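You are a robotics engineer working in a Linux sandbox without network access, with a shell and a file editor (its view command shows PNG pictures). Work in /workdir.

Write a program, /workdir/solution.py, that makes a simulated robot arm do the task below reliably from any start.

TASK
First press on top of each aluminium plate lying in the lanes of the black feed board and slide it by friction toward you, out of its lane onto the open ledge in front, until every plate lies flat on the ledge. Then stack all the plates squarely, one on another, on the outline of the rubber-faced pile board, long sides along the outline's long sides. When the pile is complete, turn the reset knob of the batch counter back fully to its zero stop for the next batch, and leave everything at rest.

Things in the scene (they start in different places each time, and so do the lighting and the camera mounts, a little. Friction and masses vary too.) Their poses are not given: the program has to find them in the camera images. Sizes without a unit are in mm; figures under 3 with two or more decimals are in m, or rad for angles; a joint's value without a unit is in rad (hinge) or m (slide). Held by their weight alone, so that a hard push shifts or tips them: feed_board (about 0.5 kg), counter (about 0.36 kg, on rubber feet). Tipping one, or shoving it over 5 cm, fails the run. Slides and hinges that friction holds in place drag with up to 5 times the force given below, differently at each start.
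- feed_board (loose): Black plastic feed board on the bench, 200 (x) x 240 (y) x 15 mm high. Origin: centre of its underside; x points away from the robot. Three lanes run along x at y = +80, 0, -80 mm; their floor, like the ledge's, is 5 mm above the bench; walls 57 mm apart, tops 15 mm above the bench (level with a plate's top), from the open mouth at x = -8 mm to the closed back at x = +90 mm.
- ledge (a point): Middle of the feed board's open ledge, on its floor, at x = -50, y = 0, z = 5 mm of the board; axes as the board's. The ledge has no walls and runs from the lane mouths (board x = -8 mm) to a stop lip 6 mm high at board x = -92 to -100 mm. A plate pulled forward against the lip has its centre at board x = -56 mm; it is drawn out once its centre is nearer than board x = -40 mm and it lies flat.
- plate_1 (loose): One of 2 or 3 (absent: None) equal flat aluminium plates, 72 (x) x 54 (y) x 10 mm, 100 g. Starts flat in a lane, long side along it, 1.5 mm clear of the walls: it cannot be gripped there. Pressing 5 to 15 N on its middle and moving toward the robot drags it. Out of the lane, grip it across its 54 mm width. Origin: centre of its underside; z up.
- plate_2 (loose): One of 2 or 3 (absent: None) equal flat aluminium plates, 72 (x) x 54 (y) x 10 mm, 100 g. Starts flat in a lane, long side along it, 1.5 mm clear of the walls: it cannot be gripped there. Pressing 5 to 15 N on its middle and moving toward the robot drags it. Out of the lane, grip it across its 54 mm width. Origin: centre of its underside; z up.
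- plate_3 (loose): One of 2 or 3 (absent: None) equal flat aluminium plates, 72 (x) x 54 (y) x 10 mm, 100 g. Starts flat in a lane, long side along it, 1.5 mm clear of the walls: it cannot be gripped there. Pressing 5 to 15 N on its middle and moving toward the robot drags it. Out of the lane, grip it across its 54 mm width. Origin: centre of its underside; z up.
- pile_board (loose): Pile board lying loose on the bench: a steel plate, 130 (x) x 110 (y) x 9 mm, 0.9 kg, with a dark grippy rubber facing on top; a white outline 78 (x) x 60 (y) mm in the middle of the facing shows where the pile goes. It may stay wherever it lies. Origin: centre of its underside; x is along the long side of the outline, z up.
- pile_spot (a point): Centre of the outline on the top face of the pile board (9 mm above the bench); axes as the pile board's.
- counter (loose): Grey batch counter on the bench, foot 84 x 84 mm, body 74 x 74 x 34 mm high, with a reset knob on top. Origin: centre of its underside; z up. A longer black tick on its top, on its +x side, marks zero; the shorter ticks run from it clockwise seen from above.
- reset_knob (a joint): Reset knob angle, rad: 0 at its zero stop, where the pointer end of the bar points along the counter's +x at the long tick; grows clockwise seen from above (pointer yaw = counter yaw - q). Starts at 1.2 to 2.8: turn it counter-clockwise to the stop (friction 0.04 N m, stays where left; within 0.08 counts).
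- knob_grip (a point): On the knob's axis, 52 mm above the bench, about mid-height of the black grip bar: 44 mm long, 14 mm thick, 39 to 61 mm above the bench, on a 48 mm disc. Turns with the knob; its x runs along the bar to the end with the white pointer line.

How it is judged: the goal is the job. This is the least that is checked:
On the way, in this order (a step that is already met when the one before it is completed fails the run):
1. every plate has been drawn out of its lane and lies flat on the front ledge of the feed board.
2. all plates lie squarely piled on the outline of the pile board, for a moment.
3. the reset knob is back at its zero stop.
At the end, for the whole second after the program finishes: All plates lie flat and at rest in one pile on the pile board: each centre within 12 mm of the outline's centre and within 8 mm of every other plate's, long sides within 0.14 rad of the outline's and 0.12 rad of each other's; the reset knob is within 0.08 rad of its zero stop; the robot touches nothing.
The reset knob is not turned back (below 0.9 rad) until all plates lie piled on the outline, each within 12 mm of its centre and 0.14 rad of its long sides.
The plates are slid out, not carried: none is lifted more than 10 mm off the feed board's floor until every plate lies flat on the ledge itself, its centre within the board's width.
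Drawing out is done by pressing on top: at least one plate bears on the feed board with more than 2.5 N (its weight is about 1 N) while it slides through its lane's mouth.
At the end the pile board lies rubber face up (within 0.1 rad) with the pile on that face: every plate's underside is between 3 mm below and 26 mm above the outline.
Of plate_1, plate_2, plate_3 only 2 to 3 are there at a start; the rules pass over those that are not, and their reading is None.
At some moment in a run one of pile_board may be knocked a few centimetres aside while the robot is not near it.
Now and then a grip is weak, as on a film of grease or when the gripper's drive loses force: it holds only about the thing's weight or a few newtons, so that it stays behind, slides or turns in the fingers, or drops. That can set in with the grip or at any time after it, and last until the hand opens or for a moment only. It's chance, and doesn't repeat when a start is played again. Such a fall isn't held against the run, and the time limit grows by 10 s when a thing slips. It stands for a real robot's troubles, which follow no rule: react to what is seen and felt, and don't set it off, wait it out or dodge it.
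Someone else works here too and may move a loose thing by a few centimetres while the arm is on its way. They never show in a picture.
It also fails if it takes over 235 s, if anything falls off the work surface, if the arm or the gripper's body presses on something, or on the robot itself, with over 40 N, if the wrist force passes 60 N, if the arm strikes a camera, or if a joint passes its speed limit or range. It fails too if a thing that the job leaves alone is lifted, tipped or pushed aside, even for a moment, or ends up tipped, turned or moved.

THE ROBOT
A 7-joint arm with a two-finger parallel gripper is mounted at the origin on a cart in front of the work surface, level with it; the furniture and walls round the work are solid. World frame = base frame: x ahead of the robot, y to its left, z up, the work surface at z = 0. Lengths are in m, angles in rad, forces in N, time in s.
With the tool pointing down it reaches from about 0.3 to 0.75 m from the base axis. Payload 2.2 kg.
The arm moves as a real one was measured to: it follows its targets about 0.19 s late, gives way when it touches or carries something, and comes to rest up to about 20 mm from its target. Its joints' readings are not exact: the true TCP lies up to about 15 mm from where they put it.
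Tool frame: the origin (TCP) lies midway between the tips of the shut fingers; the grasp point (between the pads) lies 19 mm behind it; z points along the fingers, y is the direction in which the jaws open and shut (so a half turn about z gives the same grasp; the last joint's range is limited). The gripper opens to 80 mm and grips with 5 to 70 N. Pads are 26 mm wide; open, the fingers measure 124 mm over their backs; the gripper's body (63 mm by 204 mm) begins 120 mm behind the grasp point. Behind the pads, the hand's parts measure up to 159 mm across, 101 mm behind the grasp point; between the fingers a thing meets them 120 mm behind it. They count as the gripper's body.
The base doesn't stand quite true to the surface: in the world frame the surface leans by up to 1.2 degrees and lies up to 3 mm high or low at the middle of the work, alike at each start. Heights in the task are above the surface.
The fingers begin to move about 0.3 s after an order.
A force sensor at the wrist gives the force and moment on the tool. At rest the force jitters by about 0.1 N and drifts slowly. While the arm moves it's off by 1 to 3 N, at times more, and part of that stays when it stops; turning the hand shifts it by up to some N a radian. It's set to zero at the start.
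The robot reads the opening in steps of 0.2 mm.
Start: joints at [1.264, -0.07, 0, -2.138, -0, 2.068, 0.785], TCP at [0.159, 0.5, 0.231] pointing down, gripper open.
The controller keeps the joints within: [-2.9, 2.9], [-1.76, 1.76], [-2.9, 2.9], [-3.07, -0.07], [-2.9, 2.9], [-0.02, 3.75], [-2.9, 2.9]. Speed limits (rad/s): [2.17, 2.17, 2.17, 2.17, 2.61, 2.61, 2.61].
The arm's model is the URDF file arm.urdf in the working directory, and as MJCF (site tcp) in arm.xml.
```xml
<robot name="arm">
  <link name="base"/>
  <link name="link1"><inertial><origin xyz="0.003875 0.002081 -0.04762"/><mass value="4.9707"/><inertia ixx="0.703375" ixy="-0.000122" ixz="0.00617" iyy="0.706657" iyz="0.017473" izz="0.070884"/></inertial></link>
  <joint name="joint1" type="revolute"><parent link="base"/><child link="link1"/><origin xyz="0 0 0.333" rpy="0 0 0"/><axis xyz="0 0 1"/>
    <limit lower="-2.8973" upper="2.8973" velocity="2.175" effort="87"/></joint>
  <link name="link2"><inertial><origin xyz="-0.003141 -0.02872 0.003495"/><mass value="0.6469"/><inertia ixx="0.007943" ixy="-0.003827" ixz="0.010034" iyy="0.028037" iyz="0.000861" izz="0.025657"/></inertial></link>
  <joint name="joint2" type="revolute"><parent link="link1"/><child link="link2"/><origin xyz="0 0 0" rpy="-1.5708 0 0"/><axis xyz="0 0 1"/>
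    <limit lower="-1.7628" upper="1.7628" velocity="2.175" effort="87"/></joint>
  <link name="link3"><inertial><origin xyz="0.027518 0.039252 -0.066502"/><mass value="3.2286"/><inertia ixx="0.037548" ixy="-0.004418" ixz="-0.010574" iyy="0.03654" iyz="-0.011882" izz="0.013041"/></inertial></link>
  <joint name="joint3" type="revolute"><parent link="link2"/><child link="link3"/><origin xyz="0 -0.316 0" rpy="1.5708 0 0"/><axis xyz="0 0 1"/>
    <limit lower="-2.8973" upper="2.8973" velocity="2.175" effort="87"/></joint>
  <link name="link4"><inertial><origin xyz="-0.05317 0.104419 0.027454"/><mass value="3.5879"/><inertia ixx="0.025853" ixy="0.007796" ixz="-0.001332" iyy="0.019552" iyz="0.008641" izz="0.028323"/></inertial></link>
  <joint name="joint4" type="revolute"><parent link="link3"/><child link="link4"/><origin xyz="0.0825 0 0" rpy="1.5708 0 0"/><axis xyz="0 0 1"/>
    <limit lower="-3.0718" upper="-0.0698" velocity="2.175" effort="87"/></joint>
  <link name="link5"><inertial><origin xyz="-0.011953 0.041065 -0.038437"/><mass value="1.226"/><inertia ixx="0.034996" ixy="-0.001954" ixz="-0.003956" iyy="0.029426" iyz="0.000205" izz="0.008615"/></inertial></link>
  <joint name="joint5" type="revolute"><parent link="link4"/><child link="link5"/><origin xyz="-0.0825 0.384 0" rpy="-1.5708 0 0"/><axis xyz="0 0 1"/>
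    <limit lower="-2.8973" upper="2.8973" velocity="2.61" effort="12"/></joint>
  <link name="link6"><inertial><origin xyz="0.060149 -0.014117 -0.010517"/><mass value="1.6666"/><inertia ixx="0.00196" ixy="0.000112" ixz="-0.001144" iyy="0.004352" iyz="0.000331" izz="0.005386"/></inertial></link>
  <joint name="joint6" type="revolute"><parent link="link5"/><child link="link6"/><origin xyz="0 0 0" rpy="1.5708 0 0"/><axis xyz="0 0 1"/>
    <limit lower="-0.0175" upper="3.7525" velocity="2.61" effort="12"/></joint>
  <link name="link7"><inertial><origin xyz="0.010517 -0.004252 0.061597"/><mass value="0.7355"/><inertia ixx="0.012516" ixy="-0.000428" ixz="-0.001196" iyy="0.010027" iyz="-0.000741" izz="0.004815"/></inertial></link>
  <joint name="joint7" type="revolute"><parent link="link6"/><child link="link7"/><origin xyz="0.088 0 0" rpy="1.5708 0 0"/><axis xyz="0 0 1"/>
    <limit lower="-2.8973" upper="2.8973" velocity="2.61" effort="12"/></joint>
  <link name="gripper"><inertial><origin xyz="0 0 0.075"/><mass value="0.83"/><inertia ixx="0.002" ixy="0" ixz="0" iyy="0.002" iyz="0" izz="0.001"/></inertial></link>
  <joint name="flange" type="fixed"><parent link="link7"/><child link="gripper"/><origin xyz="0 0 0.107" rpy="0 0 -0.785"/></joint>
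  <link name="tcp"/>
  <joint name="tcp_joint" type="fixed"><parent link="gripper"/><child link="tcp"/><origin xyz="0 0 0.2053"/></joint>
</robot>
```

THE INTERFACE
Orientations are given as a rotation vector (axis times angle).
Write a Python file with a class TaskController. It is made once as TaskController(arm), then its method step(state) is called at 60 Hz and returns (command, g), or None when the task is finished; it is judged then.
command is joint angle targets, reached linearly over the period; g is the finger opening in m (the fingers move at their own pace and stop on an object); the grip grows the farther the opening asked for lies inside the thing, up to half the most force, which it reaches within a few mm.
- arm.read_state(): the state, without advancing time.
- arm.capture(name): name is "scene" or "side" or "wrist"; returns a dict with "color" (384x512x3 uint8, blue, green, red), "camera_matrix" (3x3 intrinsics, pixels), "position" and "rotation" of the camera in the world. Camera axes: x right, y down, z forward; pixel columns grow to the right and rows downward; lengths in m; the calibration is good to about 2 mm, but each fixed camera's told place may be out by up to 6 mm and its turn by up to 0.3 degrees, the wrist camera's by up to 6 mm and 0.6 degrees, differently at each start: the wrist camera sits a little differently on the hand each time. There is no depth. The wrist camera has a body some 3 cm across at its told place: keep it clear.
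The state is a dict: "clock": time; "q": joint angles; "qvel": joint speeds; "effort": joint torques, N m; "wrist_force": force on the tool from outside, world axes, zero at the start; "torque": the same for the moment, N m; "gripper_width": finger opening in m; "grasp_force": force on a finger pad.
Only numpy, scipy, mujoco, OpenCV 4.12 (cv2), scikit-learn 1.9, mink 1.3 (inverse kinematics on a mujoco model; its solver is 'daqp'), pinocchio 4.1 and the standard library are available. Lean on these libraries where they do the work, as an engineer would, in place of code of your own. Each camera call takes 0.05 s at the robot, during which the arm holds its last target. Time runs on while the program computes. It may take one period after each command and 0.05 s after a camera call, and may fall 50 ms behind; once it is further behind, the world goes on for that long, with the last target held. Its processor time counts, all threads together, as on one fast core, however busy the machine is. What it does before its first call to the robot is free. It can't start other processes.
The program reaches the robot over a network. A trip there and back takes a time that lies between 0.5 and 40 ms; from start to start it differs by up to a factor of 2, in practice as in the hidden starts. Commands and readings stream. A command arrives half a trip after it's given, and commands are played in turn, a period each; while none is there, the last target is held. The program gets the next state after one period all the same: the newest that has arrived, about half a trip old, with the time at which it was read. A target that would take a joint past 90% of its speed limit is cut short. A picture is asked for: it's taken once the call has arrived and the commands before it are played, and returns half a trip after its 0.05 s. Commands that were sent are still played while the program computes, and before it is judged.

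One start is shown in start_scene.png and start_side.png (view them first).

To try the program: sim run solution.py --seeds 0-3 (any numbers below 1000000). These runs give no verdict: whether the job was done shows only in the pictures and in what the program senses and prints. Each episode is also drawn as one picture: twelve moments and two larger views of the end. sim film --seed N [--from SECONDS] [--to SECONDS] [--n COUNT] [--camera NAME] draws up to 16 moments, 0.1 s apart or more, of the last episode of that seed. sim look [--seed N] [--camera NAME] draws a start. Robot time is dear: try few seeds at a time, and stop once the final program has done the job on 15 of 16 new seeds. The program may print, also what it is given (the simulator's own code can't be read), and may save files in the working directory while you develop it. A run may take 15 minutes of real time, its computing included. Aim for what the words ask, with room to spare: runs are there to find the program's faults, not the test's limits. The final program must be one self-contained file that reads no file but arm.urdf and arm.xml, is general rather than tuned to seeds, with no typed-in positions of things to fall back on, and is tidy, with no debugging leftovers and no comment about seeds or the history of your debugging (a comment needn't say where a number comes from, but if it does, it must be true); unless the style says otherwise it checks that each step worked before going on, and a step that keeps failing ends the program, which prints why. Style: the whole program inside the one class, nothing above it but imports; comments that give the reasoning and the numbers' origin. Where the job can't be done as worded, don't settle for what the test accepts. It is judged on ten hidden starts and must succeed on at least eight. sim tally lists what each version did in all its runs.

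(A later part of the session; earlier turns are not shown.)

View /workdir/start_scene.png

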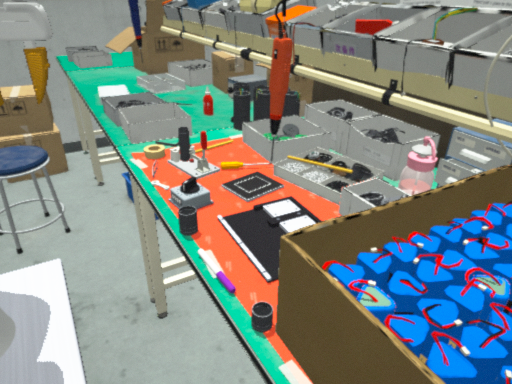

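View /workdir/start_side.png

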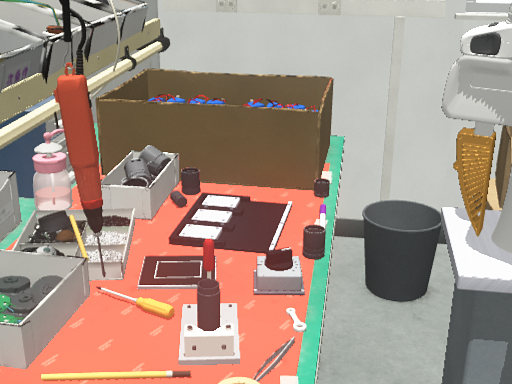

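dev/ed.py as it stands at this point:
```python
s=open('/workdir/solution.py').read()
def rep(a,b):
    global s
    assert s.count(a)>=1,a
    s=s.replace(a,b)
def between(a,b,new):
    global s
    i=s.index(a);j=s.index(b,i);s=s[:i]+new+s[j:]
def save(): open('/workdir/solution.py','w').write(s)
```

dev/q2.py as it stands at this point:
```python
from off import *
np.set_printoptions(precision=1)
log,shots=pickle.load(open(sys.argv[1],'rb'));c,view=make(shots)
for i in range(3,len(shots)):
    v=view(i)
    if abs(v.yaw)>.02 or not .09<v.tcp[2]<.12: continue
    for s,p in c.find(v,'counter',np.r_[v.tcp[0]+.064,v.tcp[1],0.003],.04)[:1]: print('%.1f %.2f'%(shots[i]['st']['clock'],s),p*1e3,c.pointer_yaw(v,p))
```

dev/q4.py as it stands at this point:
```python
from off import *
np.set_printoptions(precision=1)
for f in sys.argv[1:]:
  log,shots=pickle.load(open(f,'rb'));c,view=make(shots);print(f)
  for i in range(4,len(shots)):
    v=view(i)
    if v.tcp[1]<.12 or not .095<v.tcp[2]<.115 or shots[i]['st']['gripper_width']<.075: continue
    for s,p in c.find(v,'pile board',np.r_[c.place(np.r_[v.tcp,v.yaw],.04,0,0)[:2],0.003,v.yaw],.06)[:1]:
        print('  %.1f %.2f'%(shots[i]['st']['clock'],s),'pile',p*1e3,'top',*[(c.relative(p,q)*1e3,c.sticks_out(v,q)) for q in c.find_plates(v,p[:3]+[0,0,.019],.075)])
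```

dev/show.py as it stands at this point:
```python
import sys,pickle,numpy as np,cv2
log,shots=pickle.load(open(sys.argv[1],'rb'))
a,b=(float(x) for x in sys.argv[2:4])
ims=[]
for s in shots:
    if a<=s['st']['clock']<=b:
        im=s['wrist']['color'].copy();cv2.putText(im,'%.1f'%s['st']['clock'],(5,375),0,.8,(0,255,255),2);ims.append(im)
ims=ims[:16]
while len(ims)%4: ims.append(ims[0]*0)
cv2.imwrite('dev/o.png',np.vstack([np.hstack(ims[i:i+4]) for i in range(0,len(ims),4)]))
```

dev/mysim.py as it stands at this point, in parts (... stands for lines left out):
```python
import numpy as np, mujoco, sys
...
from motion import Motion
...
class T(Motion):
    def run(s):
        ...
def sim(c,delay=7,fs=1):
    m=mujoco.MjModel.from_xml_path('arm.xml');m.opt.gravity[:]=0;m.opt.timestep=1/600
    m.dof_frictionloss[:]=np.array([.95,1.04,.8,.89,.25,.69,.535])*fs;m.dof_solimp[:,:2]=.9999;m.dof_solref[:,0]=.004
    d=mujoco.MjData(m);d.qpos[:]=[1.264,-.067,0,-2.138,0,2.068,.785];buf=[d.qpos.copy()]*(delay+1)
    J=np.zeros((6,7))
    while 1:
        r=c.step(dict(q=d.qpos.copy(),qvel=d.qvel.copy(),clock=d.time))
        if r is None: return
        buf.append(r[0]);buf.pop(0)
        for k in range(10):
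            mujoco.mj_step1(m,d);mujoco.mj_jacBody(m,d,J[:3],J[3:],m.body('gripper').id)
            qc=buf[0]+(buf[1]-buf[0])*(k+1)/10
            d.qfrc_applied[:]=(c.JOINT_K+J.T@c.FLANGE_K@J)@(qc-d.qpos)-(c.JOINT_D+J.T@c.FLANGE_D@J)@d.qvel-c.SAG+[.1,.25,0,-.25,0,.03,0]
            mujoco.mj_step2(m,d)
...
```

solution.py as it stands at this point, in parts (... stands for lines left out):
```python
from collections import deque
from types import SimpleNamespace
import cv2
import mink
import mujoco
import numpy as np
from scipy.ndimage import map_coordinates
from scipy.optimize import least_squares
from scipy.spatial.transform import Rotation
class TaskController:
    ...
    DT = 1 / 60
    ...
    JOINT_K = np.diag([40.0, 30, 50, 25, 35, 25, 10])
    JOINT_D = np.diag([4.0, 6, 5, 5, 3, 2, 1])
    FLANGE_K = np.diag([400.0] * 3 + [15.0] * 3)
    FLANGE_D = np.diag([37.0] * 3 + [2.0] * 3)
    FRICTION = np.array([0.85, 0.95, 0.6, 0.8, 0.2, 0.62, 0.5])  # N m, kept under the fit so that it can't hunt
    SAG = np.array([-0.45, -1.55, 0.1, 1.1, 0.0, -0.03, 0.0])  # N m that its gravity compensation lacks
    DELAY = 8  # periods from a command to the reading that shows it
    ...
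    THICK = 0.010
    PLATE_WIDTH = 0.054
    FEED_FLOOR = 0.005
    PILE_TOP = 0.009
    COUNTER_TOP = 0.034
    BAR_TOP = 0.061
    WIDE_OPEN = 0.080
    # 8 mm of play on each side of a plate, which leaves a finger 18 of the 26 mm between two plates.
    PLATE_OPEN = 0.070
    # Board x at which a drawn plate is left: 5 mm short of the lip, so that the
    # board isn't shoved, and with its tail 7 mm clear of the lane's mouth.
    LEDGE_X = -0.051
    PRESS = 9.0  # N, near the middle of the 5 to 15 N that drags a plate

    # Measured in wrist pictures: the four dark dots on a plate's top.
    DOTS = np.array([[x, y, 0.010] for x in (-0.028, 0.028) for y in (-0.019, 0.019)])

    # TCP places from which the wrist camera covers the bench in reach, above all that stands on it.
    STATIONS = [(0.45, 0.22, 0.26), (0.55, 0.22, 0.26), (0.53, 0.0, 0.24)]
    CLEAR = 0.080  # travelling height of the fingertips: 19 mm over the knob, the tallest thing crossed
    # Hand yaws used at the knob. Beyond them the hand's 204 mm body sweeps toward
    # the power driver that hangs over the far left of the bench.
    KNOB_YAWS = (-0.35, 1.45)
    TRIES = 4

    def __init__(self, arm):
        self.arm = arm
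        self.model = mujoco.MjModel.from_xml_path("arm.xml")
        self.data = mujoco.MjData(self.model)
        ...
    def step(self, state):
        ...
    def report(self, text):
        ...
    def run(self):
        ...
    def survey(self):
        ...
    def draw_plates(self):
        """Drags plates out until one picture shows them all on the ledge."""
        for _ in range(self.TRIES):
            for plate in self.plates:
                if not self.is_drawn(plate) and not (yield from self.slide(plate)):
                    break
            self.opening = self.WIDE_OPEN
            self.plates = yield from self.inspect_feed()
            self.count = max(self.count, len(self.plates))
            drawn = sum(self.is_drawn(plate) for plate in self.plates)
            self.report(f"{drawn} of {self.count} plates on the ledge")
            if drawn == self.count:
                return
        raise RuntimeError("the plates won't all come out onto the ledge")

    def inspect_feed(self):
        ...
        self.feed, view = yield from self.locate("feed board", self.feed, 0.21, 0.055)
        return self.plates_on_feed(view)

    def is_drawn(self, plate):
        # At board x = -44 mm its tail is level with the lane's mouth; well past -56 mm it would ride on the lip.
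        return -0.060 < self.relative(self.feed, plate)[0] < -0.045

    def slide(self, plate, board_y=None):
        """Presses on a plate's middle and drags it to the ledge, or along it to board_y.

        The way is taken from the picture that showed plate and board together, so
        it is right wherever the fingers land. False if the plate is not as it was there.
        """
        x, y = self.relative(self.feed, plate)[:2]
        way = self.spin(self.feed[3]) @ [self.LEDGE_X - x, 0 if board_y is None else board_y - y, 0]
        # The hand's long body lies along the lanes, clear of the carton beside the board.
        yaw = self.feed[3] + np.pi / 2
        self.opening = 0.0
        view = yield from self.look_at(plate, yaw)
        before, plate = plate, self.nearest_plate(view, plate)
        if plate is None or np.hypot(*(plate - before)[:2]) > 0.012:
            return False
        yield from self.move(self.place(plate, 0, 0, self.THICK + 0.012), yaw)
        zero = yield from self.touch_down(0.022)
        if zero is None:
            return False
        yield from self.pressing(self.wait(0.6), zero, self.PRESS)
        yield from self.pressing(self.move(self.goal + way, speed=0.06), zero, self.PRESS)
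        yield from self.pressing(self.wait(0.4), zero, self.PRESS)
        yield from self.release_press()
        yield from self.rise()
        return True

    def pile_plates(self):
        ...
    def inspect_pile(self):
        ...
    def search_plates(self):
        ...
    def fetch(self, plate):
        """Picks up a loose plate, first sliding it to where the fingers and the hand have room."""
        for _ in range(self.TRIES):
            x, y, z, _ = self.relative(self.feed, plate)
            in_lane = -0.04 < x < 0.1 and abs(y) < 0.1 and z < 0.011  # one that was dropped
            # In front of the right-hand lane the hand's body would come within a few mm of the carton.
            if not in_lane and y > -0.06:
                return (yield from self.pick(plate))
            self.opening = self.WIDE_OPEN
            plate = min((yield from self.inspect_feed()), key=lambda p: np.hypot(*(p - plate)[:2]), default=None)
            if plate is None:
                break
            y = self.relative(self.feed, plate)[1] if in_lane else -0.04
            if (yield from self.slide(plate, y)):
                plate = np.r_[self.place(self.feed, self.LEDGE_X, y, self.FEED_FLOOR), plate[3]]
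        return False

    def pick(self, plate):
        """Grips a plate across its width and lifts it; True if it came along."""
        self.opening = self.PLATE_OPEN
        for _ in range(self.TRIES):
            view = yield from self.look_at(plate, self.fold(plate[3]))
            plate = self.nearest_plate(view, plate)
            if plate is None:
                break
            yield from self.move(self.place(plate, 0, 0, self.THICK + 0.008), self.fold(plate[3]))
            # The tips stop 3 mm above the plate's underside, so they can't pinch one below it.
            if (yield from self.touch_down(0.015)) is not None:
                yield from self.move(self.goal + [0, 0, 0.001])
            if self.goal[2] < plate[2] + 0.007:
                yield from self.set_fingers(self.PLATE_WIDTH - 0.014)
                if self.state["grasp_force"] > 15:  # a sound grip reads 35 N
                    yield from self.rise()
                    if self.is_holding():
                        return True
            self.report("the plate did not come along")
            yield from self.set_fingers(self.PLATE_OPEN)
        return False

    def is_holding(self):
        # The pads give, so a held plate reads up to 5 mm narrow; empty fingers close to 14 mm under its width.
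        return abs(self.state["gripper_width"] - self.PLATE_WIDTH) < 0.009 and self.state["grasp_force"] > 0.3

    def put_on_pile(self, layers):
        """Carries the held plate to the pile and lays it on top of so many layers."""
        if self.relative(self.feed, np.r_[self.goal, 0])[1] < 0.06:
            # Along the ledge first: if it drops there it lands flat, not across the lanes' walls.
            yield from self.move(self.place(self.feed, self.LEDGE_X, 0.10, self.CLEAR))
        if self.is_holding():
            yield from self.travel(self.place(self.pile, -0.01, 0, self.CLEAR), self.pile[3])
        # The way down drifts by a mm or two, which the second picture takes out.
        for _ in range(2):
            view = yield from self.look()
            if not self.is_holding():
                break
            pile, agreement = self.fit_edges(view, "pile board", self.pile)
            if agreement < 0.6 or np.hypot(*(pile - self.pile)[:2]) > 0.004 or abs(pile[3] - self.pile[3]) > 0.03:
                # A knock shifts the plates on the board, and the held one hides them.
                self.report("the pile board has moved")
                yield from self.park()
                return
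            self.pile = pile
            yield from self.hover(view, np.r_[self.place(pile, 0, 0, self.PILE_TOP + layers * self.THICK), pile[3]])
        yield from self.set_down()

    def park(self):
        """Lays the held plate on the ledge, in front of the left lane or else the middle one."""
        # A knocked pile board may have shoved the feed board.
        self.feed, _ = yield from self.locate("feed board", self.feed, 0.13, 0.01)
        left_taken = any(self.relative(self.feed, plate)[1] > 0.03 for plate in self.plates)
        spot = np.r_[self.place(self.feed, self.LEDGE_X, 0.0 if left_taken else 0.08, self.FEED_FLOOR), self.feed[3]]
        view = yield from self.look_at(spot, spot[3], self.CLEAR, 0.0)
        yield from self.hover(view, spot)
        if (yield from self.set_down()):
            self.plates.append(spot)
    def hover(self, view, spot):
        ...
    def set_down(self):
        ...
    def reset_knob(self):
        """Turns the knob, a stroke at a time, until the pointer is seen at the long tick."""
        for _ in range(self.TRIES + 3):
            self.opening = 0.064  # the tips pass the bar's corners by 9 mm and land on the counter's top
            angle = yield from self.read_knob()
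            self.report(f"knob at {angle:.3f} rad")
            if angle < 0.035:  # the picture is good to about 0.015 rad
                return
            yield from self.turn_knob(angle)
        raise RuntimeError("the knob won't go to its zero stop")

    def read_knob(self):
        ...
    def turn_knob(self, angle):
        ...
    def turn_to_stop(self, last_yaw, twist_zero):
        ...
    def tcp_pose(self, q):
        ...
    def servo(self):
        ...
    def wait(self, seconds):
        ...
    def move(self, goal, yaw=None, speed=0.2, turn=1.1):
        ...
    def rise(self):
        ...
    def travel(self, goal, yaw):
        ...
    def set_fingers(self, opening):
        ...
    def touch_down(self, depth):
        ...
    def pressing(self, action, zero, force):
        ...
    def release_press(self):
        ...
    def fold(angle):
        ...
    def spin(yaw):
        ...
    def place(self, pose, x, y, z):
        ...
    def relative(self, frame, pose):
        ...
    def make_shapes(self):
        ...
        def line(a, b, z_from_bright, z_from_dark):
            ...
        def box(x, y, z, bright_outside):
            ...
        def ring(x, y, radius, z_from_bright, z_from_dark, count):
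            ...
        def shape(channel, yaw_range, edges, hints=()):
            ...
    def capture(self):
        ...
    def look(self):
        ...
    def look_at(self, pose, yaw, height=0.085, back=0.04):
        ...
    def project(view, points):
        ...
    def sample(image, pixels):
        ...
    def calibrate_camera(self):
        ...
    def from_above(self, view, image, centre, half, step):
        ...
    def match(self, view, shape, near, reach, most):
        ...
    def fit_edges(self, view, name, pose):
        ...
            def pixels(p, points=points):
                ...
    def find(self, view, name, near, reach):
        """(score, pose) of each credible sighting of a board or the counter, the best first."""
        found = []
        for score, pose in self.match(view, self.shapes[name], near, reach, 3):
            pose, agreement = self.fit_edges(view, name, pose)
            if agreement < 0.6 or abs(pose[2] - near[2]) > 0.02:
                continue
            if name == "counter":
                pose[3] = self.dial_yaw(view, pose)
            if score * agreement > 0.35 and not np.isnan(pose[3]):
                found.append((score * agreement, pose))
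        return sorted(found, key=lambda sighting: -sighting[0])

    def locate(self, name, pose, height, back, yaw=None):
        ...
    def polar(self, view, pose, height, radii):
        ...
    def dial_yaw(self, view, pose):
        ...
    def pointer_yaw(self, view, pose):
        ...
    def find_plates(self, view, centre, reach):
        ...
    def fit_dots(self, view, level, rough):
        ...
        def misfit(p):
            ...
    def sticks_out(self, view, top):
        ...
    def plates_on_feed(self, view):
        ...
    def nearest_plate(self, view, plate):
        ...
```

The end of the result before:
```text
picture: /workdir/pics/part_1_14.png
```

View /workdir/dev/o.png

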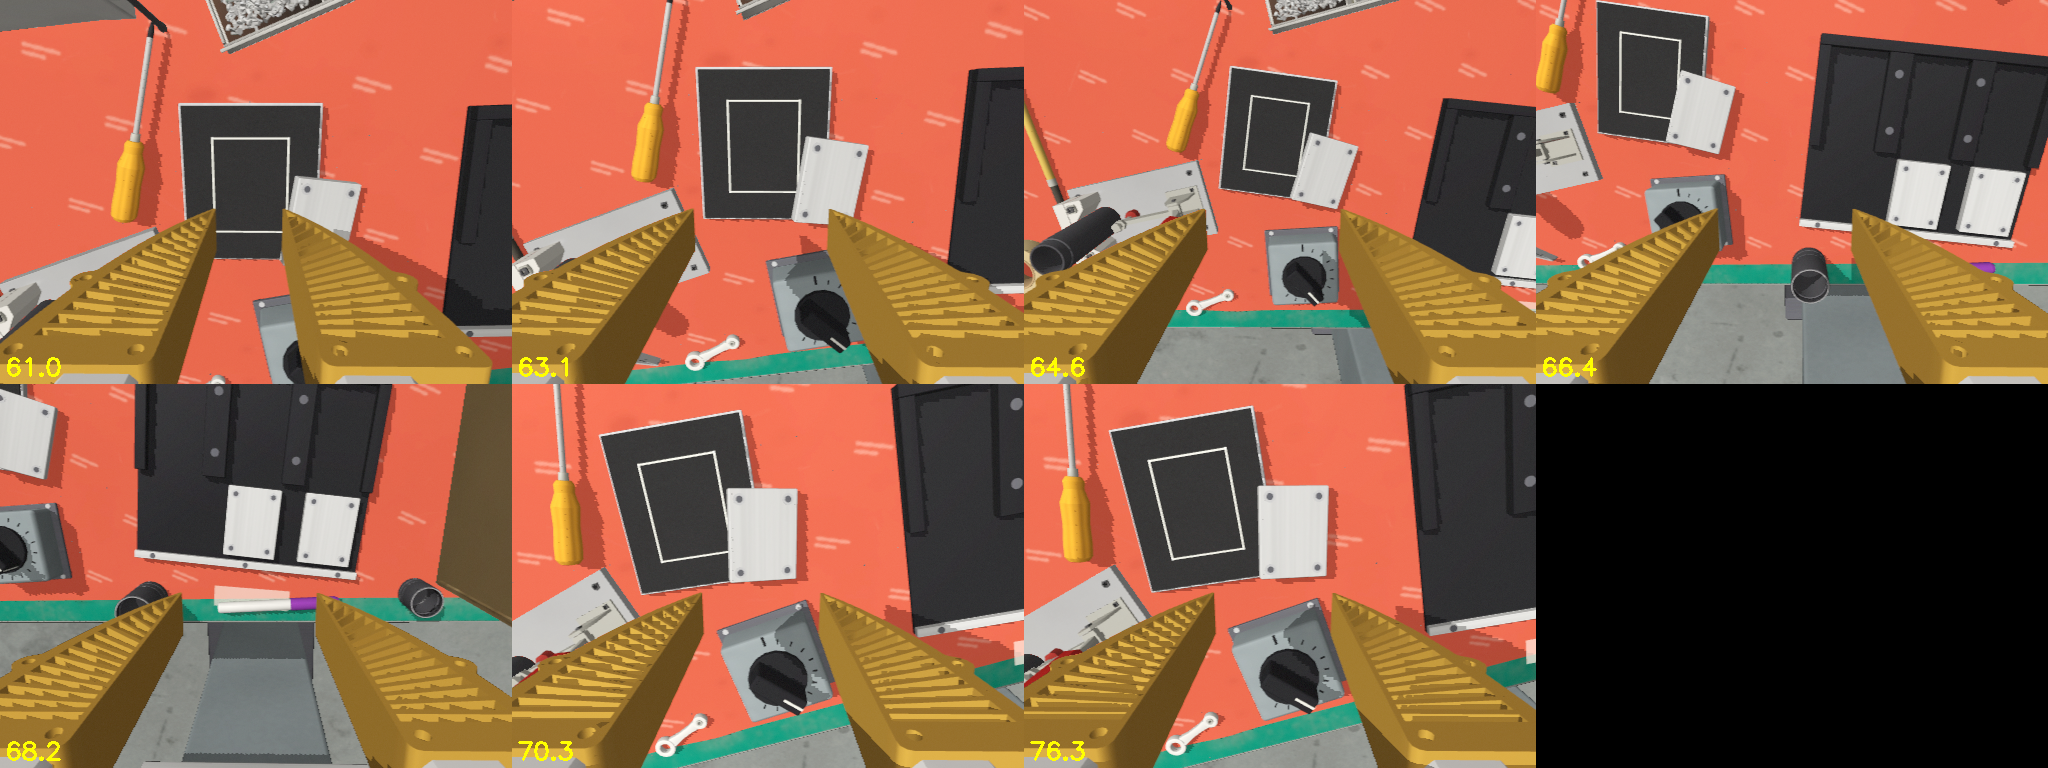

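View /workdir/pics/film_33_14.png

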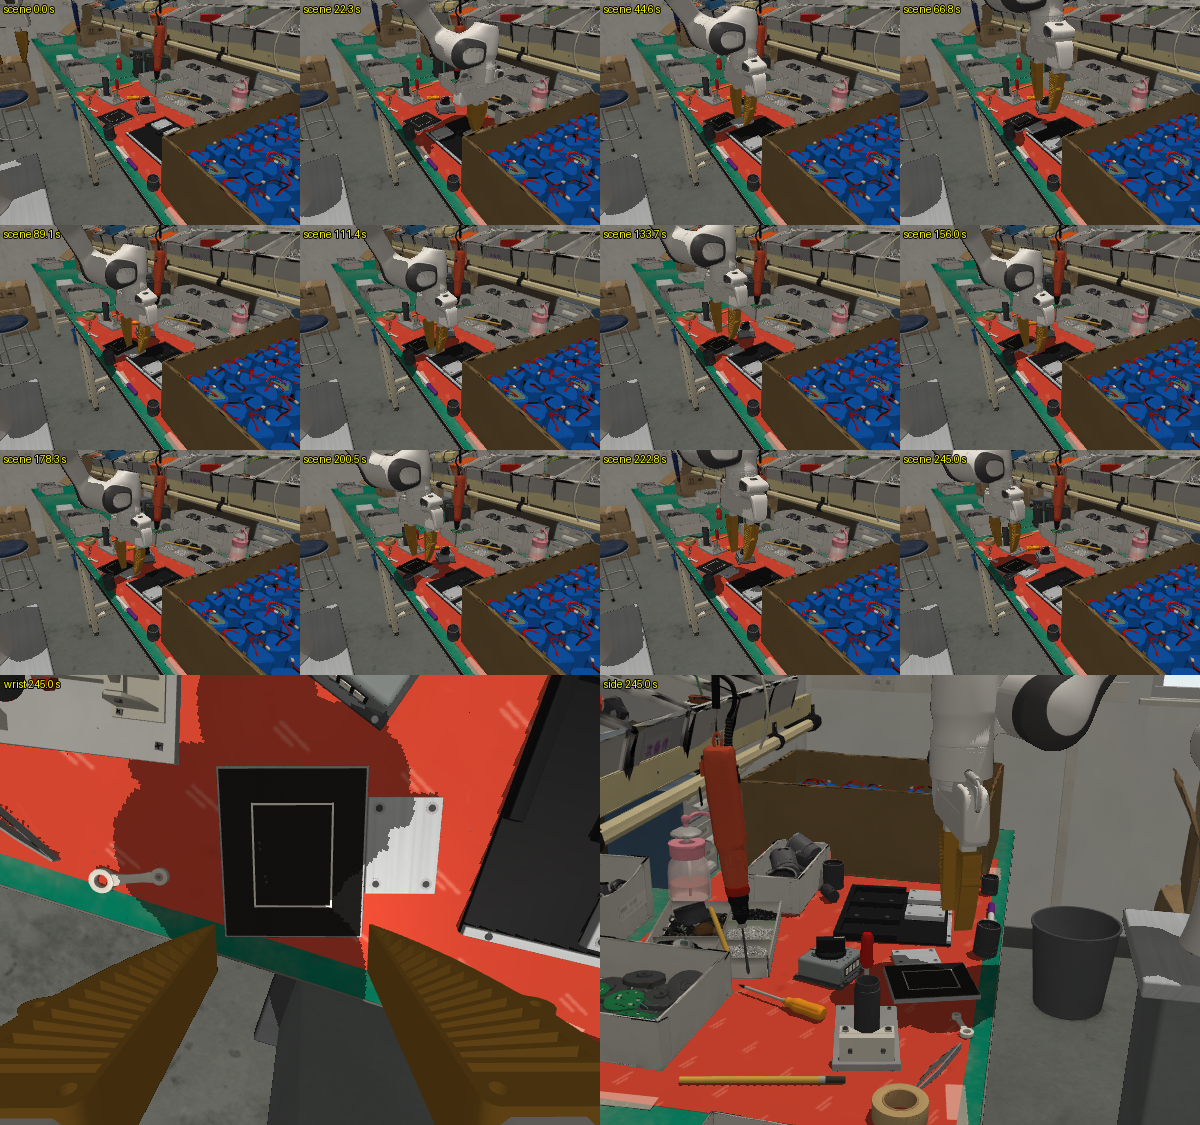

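```bash
cd /workdir/dev; python - <<'E'
from ed import *
between("    def slide(self, plate, board_y=None):","        view = yield from self.look_at(plate, yaw)",'''    def slide_to_ledge(self, plate, board_y=None):
        """Drags a plate straight out onto the ledge, or to board_y on it."""
        # The way comes from the picture that showed plate and board together, so it is right wherever the fingers land.
        x, y = self.relative(self.feed, plate)[:2]
        way = self.spin(self.feed[3]) @ [self.LEDGE_X - x, 0 if board_y is None else board_y - y, 0]
        # The hand's long body lies along the lanes, clear of the carton beside the board.
        return (yield from self.slide(plate, way, self.feed[3] + np.pi / 2))

    def slide(self, plate, way, yaw):
        """Presses on a plate's middle with the shut fingers and drags it; False if it is no longer there."""
''' + "        self.opening = 0.0\n")
rep("(yield from self.slide(plate)):","(yield from self.slide_to_ledge(plate)):")
rep("(yield from self.slide(plate, y)):","(yield from self.slide_to_ledge(plate, y)):")
between("    def pick(self, plate):","    def is_holding",'''    def pick(self, plate):
        """Grips a plate across its width and lifts it; False if it is no longer there."""
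        for attempt in range(self.TRIES + 1):
            self.opening = self.PLATE_OPEN
            view = yield from self.look_at(plate, self.fold(plate[3]))
            plate = self.nearest_plate(view, plate)
            if plate is None:
                return False
            yield from self.move(self.place(plate, 0, 0, self.THICK + 0.008), self.fold(plate[3]))
            # The tips stop 3 mm above the plate's underside, so they can't pinch one below it.
            if (yield from self.touch_down(0.015)) is not None:
                yield from self.move(self.goal + [0, 0, 0.001])
            blocked = self.goal[2] > plate[2] + 0.007
            if not blocked:
                yield from self.set_fingers(self.PLATE_WIDTH - 0.014)
                if self.state["grasp_force"] > 15:  # a sound grip reads 35 N
                    yield from self.rise()
                    if self.is_holding():
                        return True
                yield from self.set_fingers(self.PLATE_OPEN)
            self.report("no room for the fingers" if blocked else "the plate did not come along")
            way = self.way_to_room(plate)
            if (blocked or attempt) and way.any():
                yield from self.rise()
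                if (yield from self.slide(plate, way, self.fold(plate[3]))):
                    plate = plate + np.r_[way, 0]
        raise RuntimeError("a plate can't be gripped")

    def way_to_room(self, plate):
        """The shortest drag that frees a dropped plate, and the fingers beside it, from what it lies against."""
        # Pose, centre's x, half length, half width and height of each thing's parts, from the task's description.
        blocks = [(self.feed, 0, 0.1, 0.12, self.FEED_FLOOR), (self.feed, 0.046, 0.054, 0.12, 0.015),
                  (self.feed, -0.096, 0.004, 0.12, 0.011), (self.pile, 0, 0.065, 0.055, self.PILE_TOP),
                  (self.counter, 0, 0.042, 0.042, self.COUNTER_TOP)]
        blocks += [(other, 0, 0.036, 0.027, self.THICK) for other in self.plates]
        if len(self.plates) < self.count - 1 and np.hypot(*(plate - self.pile)[:2]) > 0.05:
            blocks.append((self.pile, 0, 0.039, 0.03, self.PILE_TOP + self.THICK))
        outline = np.array([self.place(plate, x, side * y, 0) for side in (-1, 1)
                            for x, y in ((-0.036, 0.027), (-0.013, 0.042), (0.013, 0.042), (0.036, 0.027), (side * 0.036, 0))])

        def room(way):
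            gaps = [0.003]  # enough; more is no better
            for pose, x, half_length, half_width, height in blocks:
                if pose[2] + height > plate[2] + 0.003:
                    local = (outline + way - self.place(pose, x, 0, 0)) @ self.spin(pose[3])
                    gaps.append(np.max(np.abs(local[:, :2]) - [half_length, half_width], axis=1).min())
            # Ties go to the shorter way, and to the one that leads away from the bench's front edge.
            return min(gaps) - 0.02 * np.linalg.norm(way) + 0.01 * way[0]

        return max((length * self.spin(angle)[:, 0] for length in np.arange(0, 0.061, 0.012)
                    for angle in np.arange(16) * np.pi / 8), key=room)

''')
rep("KNOB_YAWS = (-0.35, 1.45)","KNOB_YAWS = (-0.40, 1.40)")
save()
E
cd ..; python dev/q2.py dev/r_21301904.pkl 2>&1 | tail -3; python - <<'E'
import pickle,numpy as np
np.set_printoptions(precision=3,suppress=True)
log,shots=pickle.load(open('/workdir/dev/r_21301904.pkl','rb'))
for st,p,g,y,push,o in log[::20]:
    if 122<st['clock']<133: print('%.1f'%st['clock'],p,'%.2f'%y,st['wrist_force'],st['torque'][2].round(2))
E
sim film --seed 9 --from 124 --to 131 --n 8 --camera scene
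```

```text
    yaws = near[3] + np.arange(-shape.yaw_range, shape.yaw_range, 2 * step / radius)
           ~~~~^^^
IndexError: index 3 is out of bounds for axis 0 with size 3
122.3 [0.594 0.263 0.104] -0.02 [-2.885 -1.555  0.06 ] 0.05
122.7 [0.633 0.262 0.085] -0.11 [-2.51  -2.189 -0.104] 0.05
123.0 [0.656 0.262 0.072] -0.13 [-2.45  -1.413 -0.323] 0.06
123.3 [0.656 0.262 0.055] -0.13 [-3.234 -1.157 -0.306] 0.05
123.7 [0.657 0.262 0.046] -0.13 [-2.456 -1.664 -0.306] 0.06
124.0 [0.657 0.262 0.045] -0.13 [-2.54  -1.544  0.128] 0.05
124.3 [0.657 0.262 0.038] -0.13 [-2.45  -1.805  0.313] 0.06
124.7 [0.658 0.263 0.037] -0.13 [-3.057 -1.809  1.032] 0.03
125.0 [0.658 0.263 0.038] -0.13 [-2.49  -1.417 -0.858] 0.05
125.3 [0.658 0.263 0.044] -0.13 [-2.537 -1.474 -0.264] 0.06
125.7 [0.658 0.263 0.046] -0.13 [-2.608 -1.534  0.127] 0.06
126.0 [0.658 0.263 0.046] -0.13 [-2.743 -1.691 -0.096] 0.05
126.3 [0.658 0.262 0.046] -0.13 [-2.394 -1.697 -0.543] 0.04
126.7 [0.658 0.262 0.046] -0.13 [-1.411 -1.31   5.928] 0.04
127.0 [0.658 0.262 0.046] -0.13 [-1.21  -1.217 14.256] 0.04
127.3 [0.657 0.262 0.045] -0.13 [-1.192 -1.342 18.808] 0.03
127.7 [0.657 0.262 0.045] -0.06 [-1.194 -0.945 20.788] -0.12
128.0 [0.657 0.262 0.045] 0.24 [-1.461 -0.775 21.383] -0.14
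128.3 [0.657 0.263 0.045] 0.71 [ 0.146  0.104 20.903] -0.16
128.7 [0.657 0.264 0.045] 1.16 [-2.18   0.833 23.135] -0.16
129.0 [0.656 0.265 0.045] 1.41 [-0.54   1.281 22.628] -0.16
129.3 [0.656 0.265 0.045] 1.45 [-1.802  2.018 21.781] -0.17
129.7 [0.656 0.265 0.045] 1.45 [-0.94   2.167 13.7  ] -0.17
130.0 [0.657 0.264 0.047] 1.45 [-1.165  0.733 -0.098] -0.06
130.3 [0.658 0.263 0.047] 1.45 [-0.064  0.129 -0.46 ] -0.01
130.7 [0.658 0.263 0.047] 1.45 [-0.174  0.277 -0.622] -0.01
131.0 [0.659 0.263 0.071] 1.45 [ 0.557 -0.36  -0.741] -0.0
131.3 [0.658 0.263 0.084] 1.41 [-0.21   0.228 -0.294] 0.01
131.7 [0.647 0.261 0.088] 0.98 [-0.058 -0.871 -0.204] 0.03
132.0 [0.619 0.262 0.097] 0.32 [-1.367 -0.762 -0.978] 0.03
132.3 [0.597 0.262 0.104] 0.01 [-2.228 -1.882 -0.019] 0.02
132.7 [0.593 0.262 0.105] 0.00 [-2.258 -1.6   -0.279] 0.05
picture: /workdir/pics/part_2_9.png
```

View /workdir/pics/part_2_9.png

```bash
cd /workdir; sim film --seed 9 --from 127.6 --to 129.4 --n 6 --camera wrist
```

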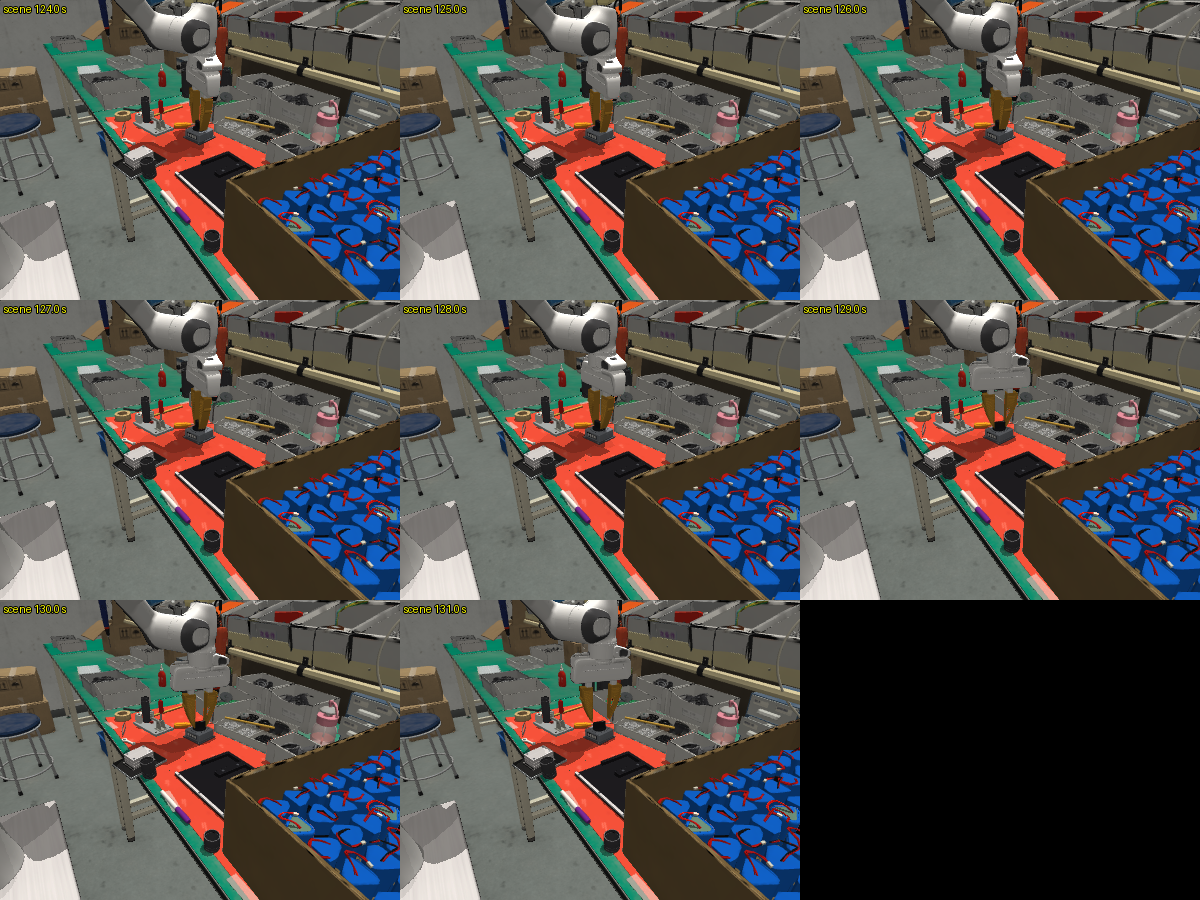

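```text
picture: /workdir/pics/part_3_9.png
```

View /workdir/pics/part_3_9.png

```bash
cd /workdir; python dev/q4.py dev/r_21301904.pkl; python dev/show.py dev/r_21301904.pkl 36 90
```

View /workdir/dev/o.png

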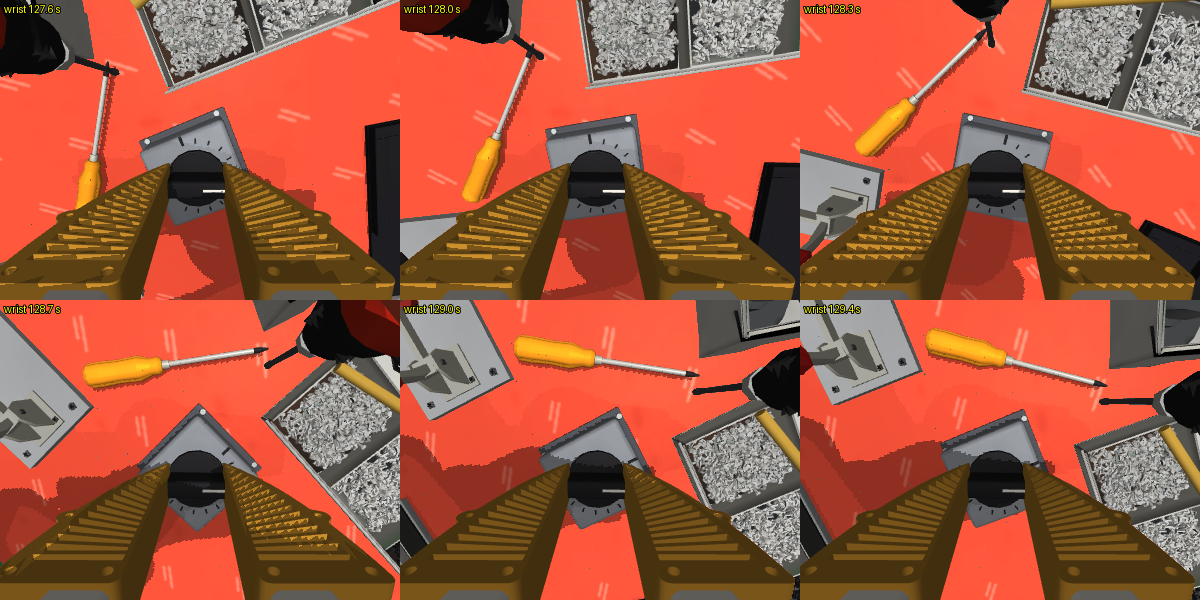

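```text
dev/r_21301904.pkl
  37.9 0.71 pile [444.4 244.6  -0.2 159.9] top
  39.0 0.72 pile [443.9 245.4  -0.3 159.3] top
  55.9 0.42 pile [410.6 211.7  -8.  242. ] top
  57.3 0.52 pile [410.8 212.   -2.8 237.5] top
  71.0 0.49 pile [410.8 211.8  -2.9 235.3] top (array([ 0. , -0.1, 10.9, -2. ]), np.False_)
  85.6 0.52 pile [410.7 211.5  -3.2 227.8] top (array([-0. ,  0.9, 21.4,  6.1]), np.False_)
  109.6 0.53 pile [410.8 211.7  -2.3 232.5] top (array([-0.6,  1. , 30.1,  1.7]), np.False_)
  145.8 0.53 pile [410.7 211.6  -2.8 231.3] top (array([-0.4,  0.9, 31.2,  3.2]), np.False_)
```

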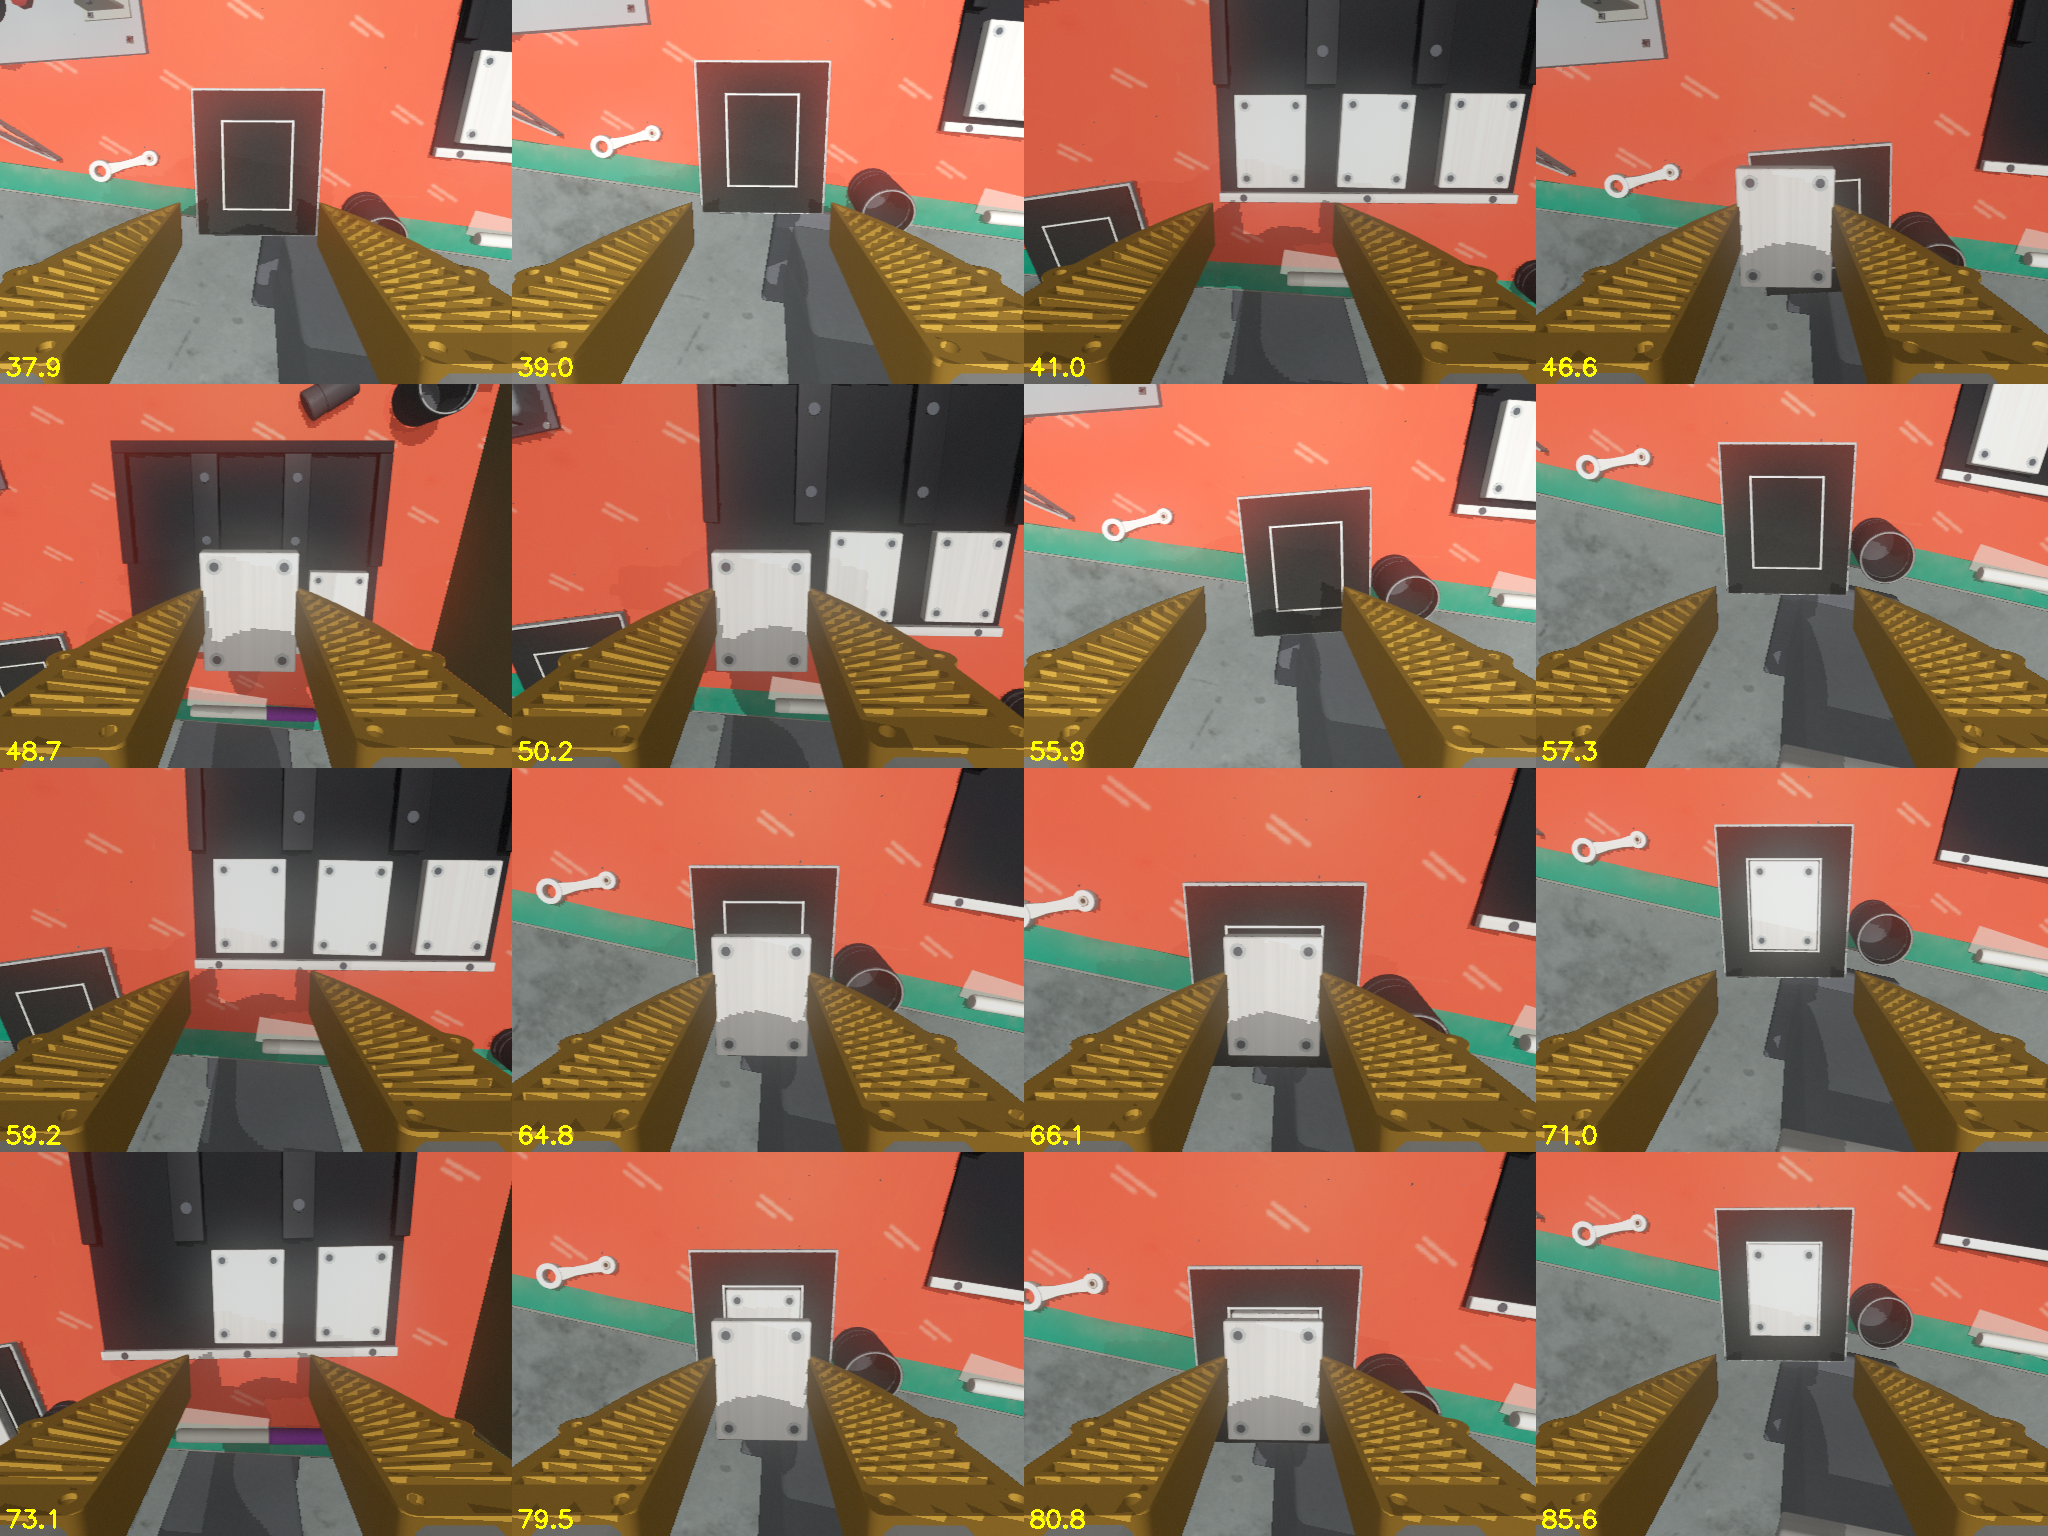

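```bash
cd /workdir/dev; python - <<'E'
from ed import *
rep("""    # 8 mm of play on each side of a plate, which leaves a finger 18 of the 26 mm between two plates.
    PLATE_OPEN = 0.070""","""    # 5 mm of play on each side of a plate; any wider and the fingers' backs overhang the pile board.
    PLATE_OPEN = 0.064""")
rep("(-0.013, 0.042), (0.013, 0.042)","(-0.013, 0.04), (0.013, 0.04)")
rep("""        yield from self.set_fingers(self.PLATE_OPEN)
        return landed""","""        yield from self.set_fingers(self.PLATE_OPEN)
        yield from self.rise()
        return landed""")
rep("score * agreement > 0.35","score * agreement > 0.32")
rep("""            yield from self.set_fingers(self.PLATE_OPEN)
            self.report("no room""","""            yield from self.set_fingers(self.PLATE_OPEN)
            yield from self.rise()
            self.report("no room""")
rep("""                yield from self.rise()
                if (yield from self.slide(plate, way, self.fold(plate[3]))):
                    plate = plate + np.r_[way, 0]
""","""                if (yield from self.slide(plate, way, self.fold(plate[3]))):
                    plate = plate + np.r_[way, 0]
""")
rep("""            if (blocked or attempt) and way.any():
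                if (yield from self.slide(plate, way, self.fold(plate[3]))):
                    plate = plate + np.r_[way, 0]
""","""            if (blocked or attempt) and way.any() and (yield from self.slide(plate, way, self.fold(plate[3]))):
                plate = plate + np.r_[way, 0]
""")
save()
E
cd ..; cat >> dev/wrap.txt <<'E'
    def way_to_room(s,p):
        w=super().way_to_room(p); s.report('   way %s'%np.round(w*1e3)); return w
E
sed -i 's/^        return r$/        return r/' dev/wrap.txt
python - <<'E'
s=open('/workdir/dev/wrap.txt').read()
s=s.replace("        if r is None:\n","        if r is None or (st['clock']>228 and not getattr(s,'saved',0)):\n            s.saved=1\n")
open('/workdir/dev/wrap.txt','w').write(s)
E
cat solution.py dev/wrap.txt dev/drop.txt | sed 's/s.at=np.random.default_rng().uniform(0.004,0.15)/s.at=np.random.default_rng().uniform(0.11,0.19)/; s/if s.left:/if s.left and layers==2-s.left:/' > dev/wd.py; sim run dev/wd.py --seeds 14-17
```

```text
seed 14: ran (146.38 s, 9.73 s of it while the program computed)
  peaks (forces smoothed over 0.04 s; joint_speed as a share of its limit): {'wrist_N': 22.86, 'joint_speed': 0.81}; upsets: ['pile_board knocked at 18.6 s']
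  printed:
      9.2 s  found 3 plates
     35.6 s  3 of 3 plates on the ledge
     39.1 s  the outline is empty
     44.8 s  INJECT drop at 0.171
     46.2 s  the plate is lost
     48.3 s  the outline is empty
     53.1 s  3 loose plates found
     65.9 s  layer 1 is off by (0.9, 0.3) mm and 0.006 rad
     72.1 s  INJECT drop at 0.140
     73.9 s  the plate is lost
     75.9 s  layer 1 is off by (1.0, 0.4) mm and 0.004 rad
     80.8 s  2 loose plates found
     93.8 s  layer 2 is off by (2.9, 0.2) mm and -0.001 rad
    116.8 s  layer 3 is off by (1.6, -0.0) mm and -0.000 rad
    118.6 s  knob at 2.589 rad
    130.0 s  knob at 1.479 rad
    142.5 s  knob at -0.006 rad
    144.0 s  layer 3 is off by (1.9, -0.0) mm and -0.003 rad
    144.0 s  done
    dev/r_21820879.pkl
seed 15: ran (175.02 s, 9.56 s of it while the program computed)
  peaks (forces smoothed over 0.04 s; joint_speed as a share of its limit): {'wrist_N': 22.72, 'joint_speed': 0.8}; upsets: ['pile_board knocked at 26.5 s']
  printed:
      9.1 s  found 2 plates
     27.8 s  2 of 2 plates on the ledge
     31.3 s  the outline is empty
     37.3 s  INJECT drop at 0.128
     38.5 s  the plate is lost
     40.5 s  layer 1 is off by (12.9, -25.1) mm and 0.013 rad: the pile is not square
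     52.4 s  layer 1 is off by (1.2, 0.5) mm and 0.000 rad
     59.2 s  INJECT drop at 0.145
     60.6 s  the plate is lost
     62.6 s  layer 1 is off by (1.2, -0.0) mm and -0.011 rad
     67.5 s  1 loose plates found
     72.7 s  no room for the fingers
     72.7 s     way [24.  0.  0.]
     82.9 s  no room for the fingers
     82.9 s     way [11.  5.  0.]
     93.1 s  no room for the fingers
     93.1 s     way [11.  5.  0.]
    103.4 s  no room for the fingers
    103.4 s     way [12.  0.  0.]
    115.3 s  the pile board has moved
    124.0 s  layer 1 is off by (1.4, 0.7) mm and 0.006 rad
    136.9 s  layer 2 is off by (1.5, 0.1) mm and -0.003 rad
    138.9 s  knob at 2.139 rad
    149.3 s  knob at 1.677 rad
    160.6 s  knob at 0.114 rad
    170.8 s  knob at -0.002 rad
    172.6 s  layer 2 is off by (1.3, 0.1) mm and -0.002 rad
    172.6 s  done
    dev/r_21866497.pkl
seed 16: ran (109.69 s, 12.07 s of it while the program computed)
  peaks (forces smoothed over 0.04 s; joint_speed as a share of its limit): {'wrist_N': 11.68, 'joint_speed': 0.81}; upsets: ['pile_board was moved 20 mm at 1.9 s']
  printed:
      9.2 s  found 2 plates
     28.1 s  2 of 2 plates on the ledge
     30.3 s  the outline is empty
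     36.2 s  INJECT drop at 0.137
     37.4 s  the plate is lost
     39.5 s  the outline is empty
     44.4 s  1 loose plates found
     67.1 s  layer 1 is off by (1.0, 0.2) mm and -0.003 rad
     72.1 s  0 loose plates found
     74.1 s  layer 1 is off by (1.2, 0.2) mm and -0.002 rad
     79.1 s  0 loose plates found
     81.2 s  layer 1 is off by (1.0, 0.2) mm and -0.003 rad
     86.2 s  0 loose plates found
     88.3 s  layer 1 is off by (1.1, 0.3) mm and -0.003 rad
     93.3 s  0 loose plates found
     95.3 s  layer 1 is off by (1.0, 0.3) mm and -0.003 rad
    100.3 s  0 loose plates found
    102.4 s  layer 1 is off by (1.1, 0.2) mm and -0.003 rad
    107.4 s  0 loose plates found
    107.4 s  stopped: the pile won't come out complete and square
    dev/r_21804338.pkl
seed 17: ran (109.06 s, 7.49 s of it while the program computed)
  peaks (forces smoothed over 0.04 s; joint_speed as a share of its limit): {'wrist_N': 11.36, 'joint_speed': 0.79}; upsets: ['pile_board knocked at 18.0 s']
  printed:
      9.2 s  found 3 plates
     35.6 s  3 of 3 plates on the ledge
     39.2 s  the outline is empty
     44.9 s  INJECT drop at 0.151
     46.3 s  the plate is lost
     48.3 s  the outline is empty
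     53.3 s  3 loose plates found
     59.9 s  the plate did not come along
     59.9 s     way [17. 17.  0.]
     65.7 s  the plate did not come along
     65.7 s     way [17. 17.  0.]
     77.5 s  the plate did not come along
     77.5 s     way [17. 17.  0.]
     89.3 s  the plate did not come along
     89.3 s     way [17. 17.  0.]
    101.0 s  the plate did not come along
    101.0 s     way [ 0. 12.  0.]
    107.1 s  stopped: a plate can't be gripped
    dev/r_21793321.pkl
seed 14 drawn, picture: /workdir/pics/film_37_14.png
seed 15 drawn, picture: /workdir/pics/film_37_15.png
seed 16 drawn, picture: /workdir/pics/film_37_16.png
seed 17 drawn, picture: /workdir/pics/film_37_17.png
4 run
```

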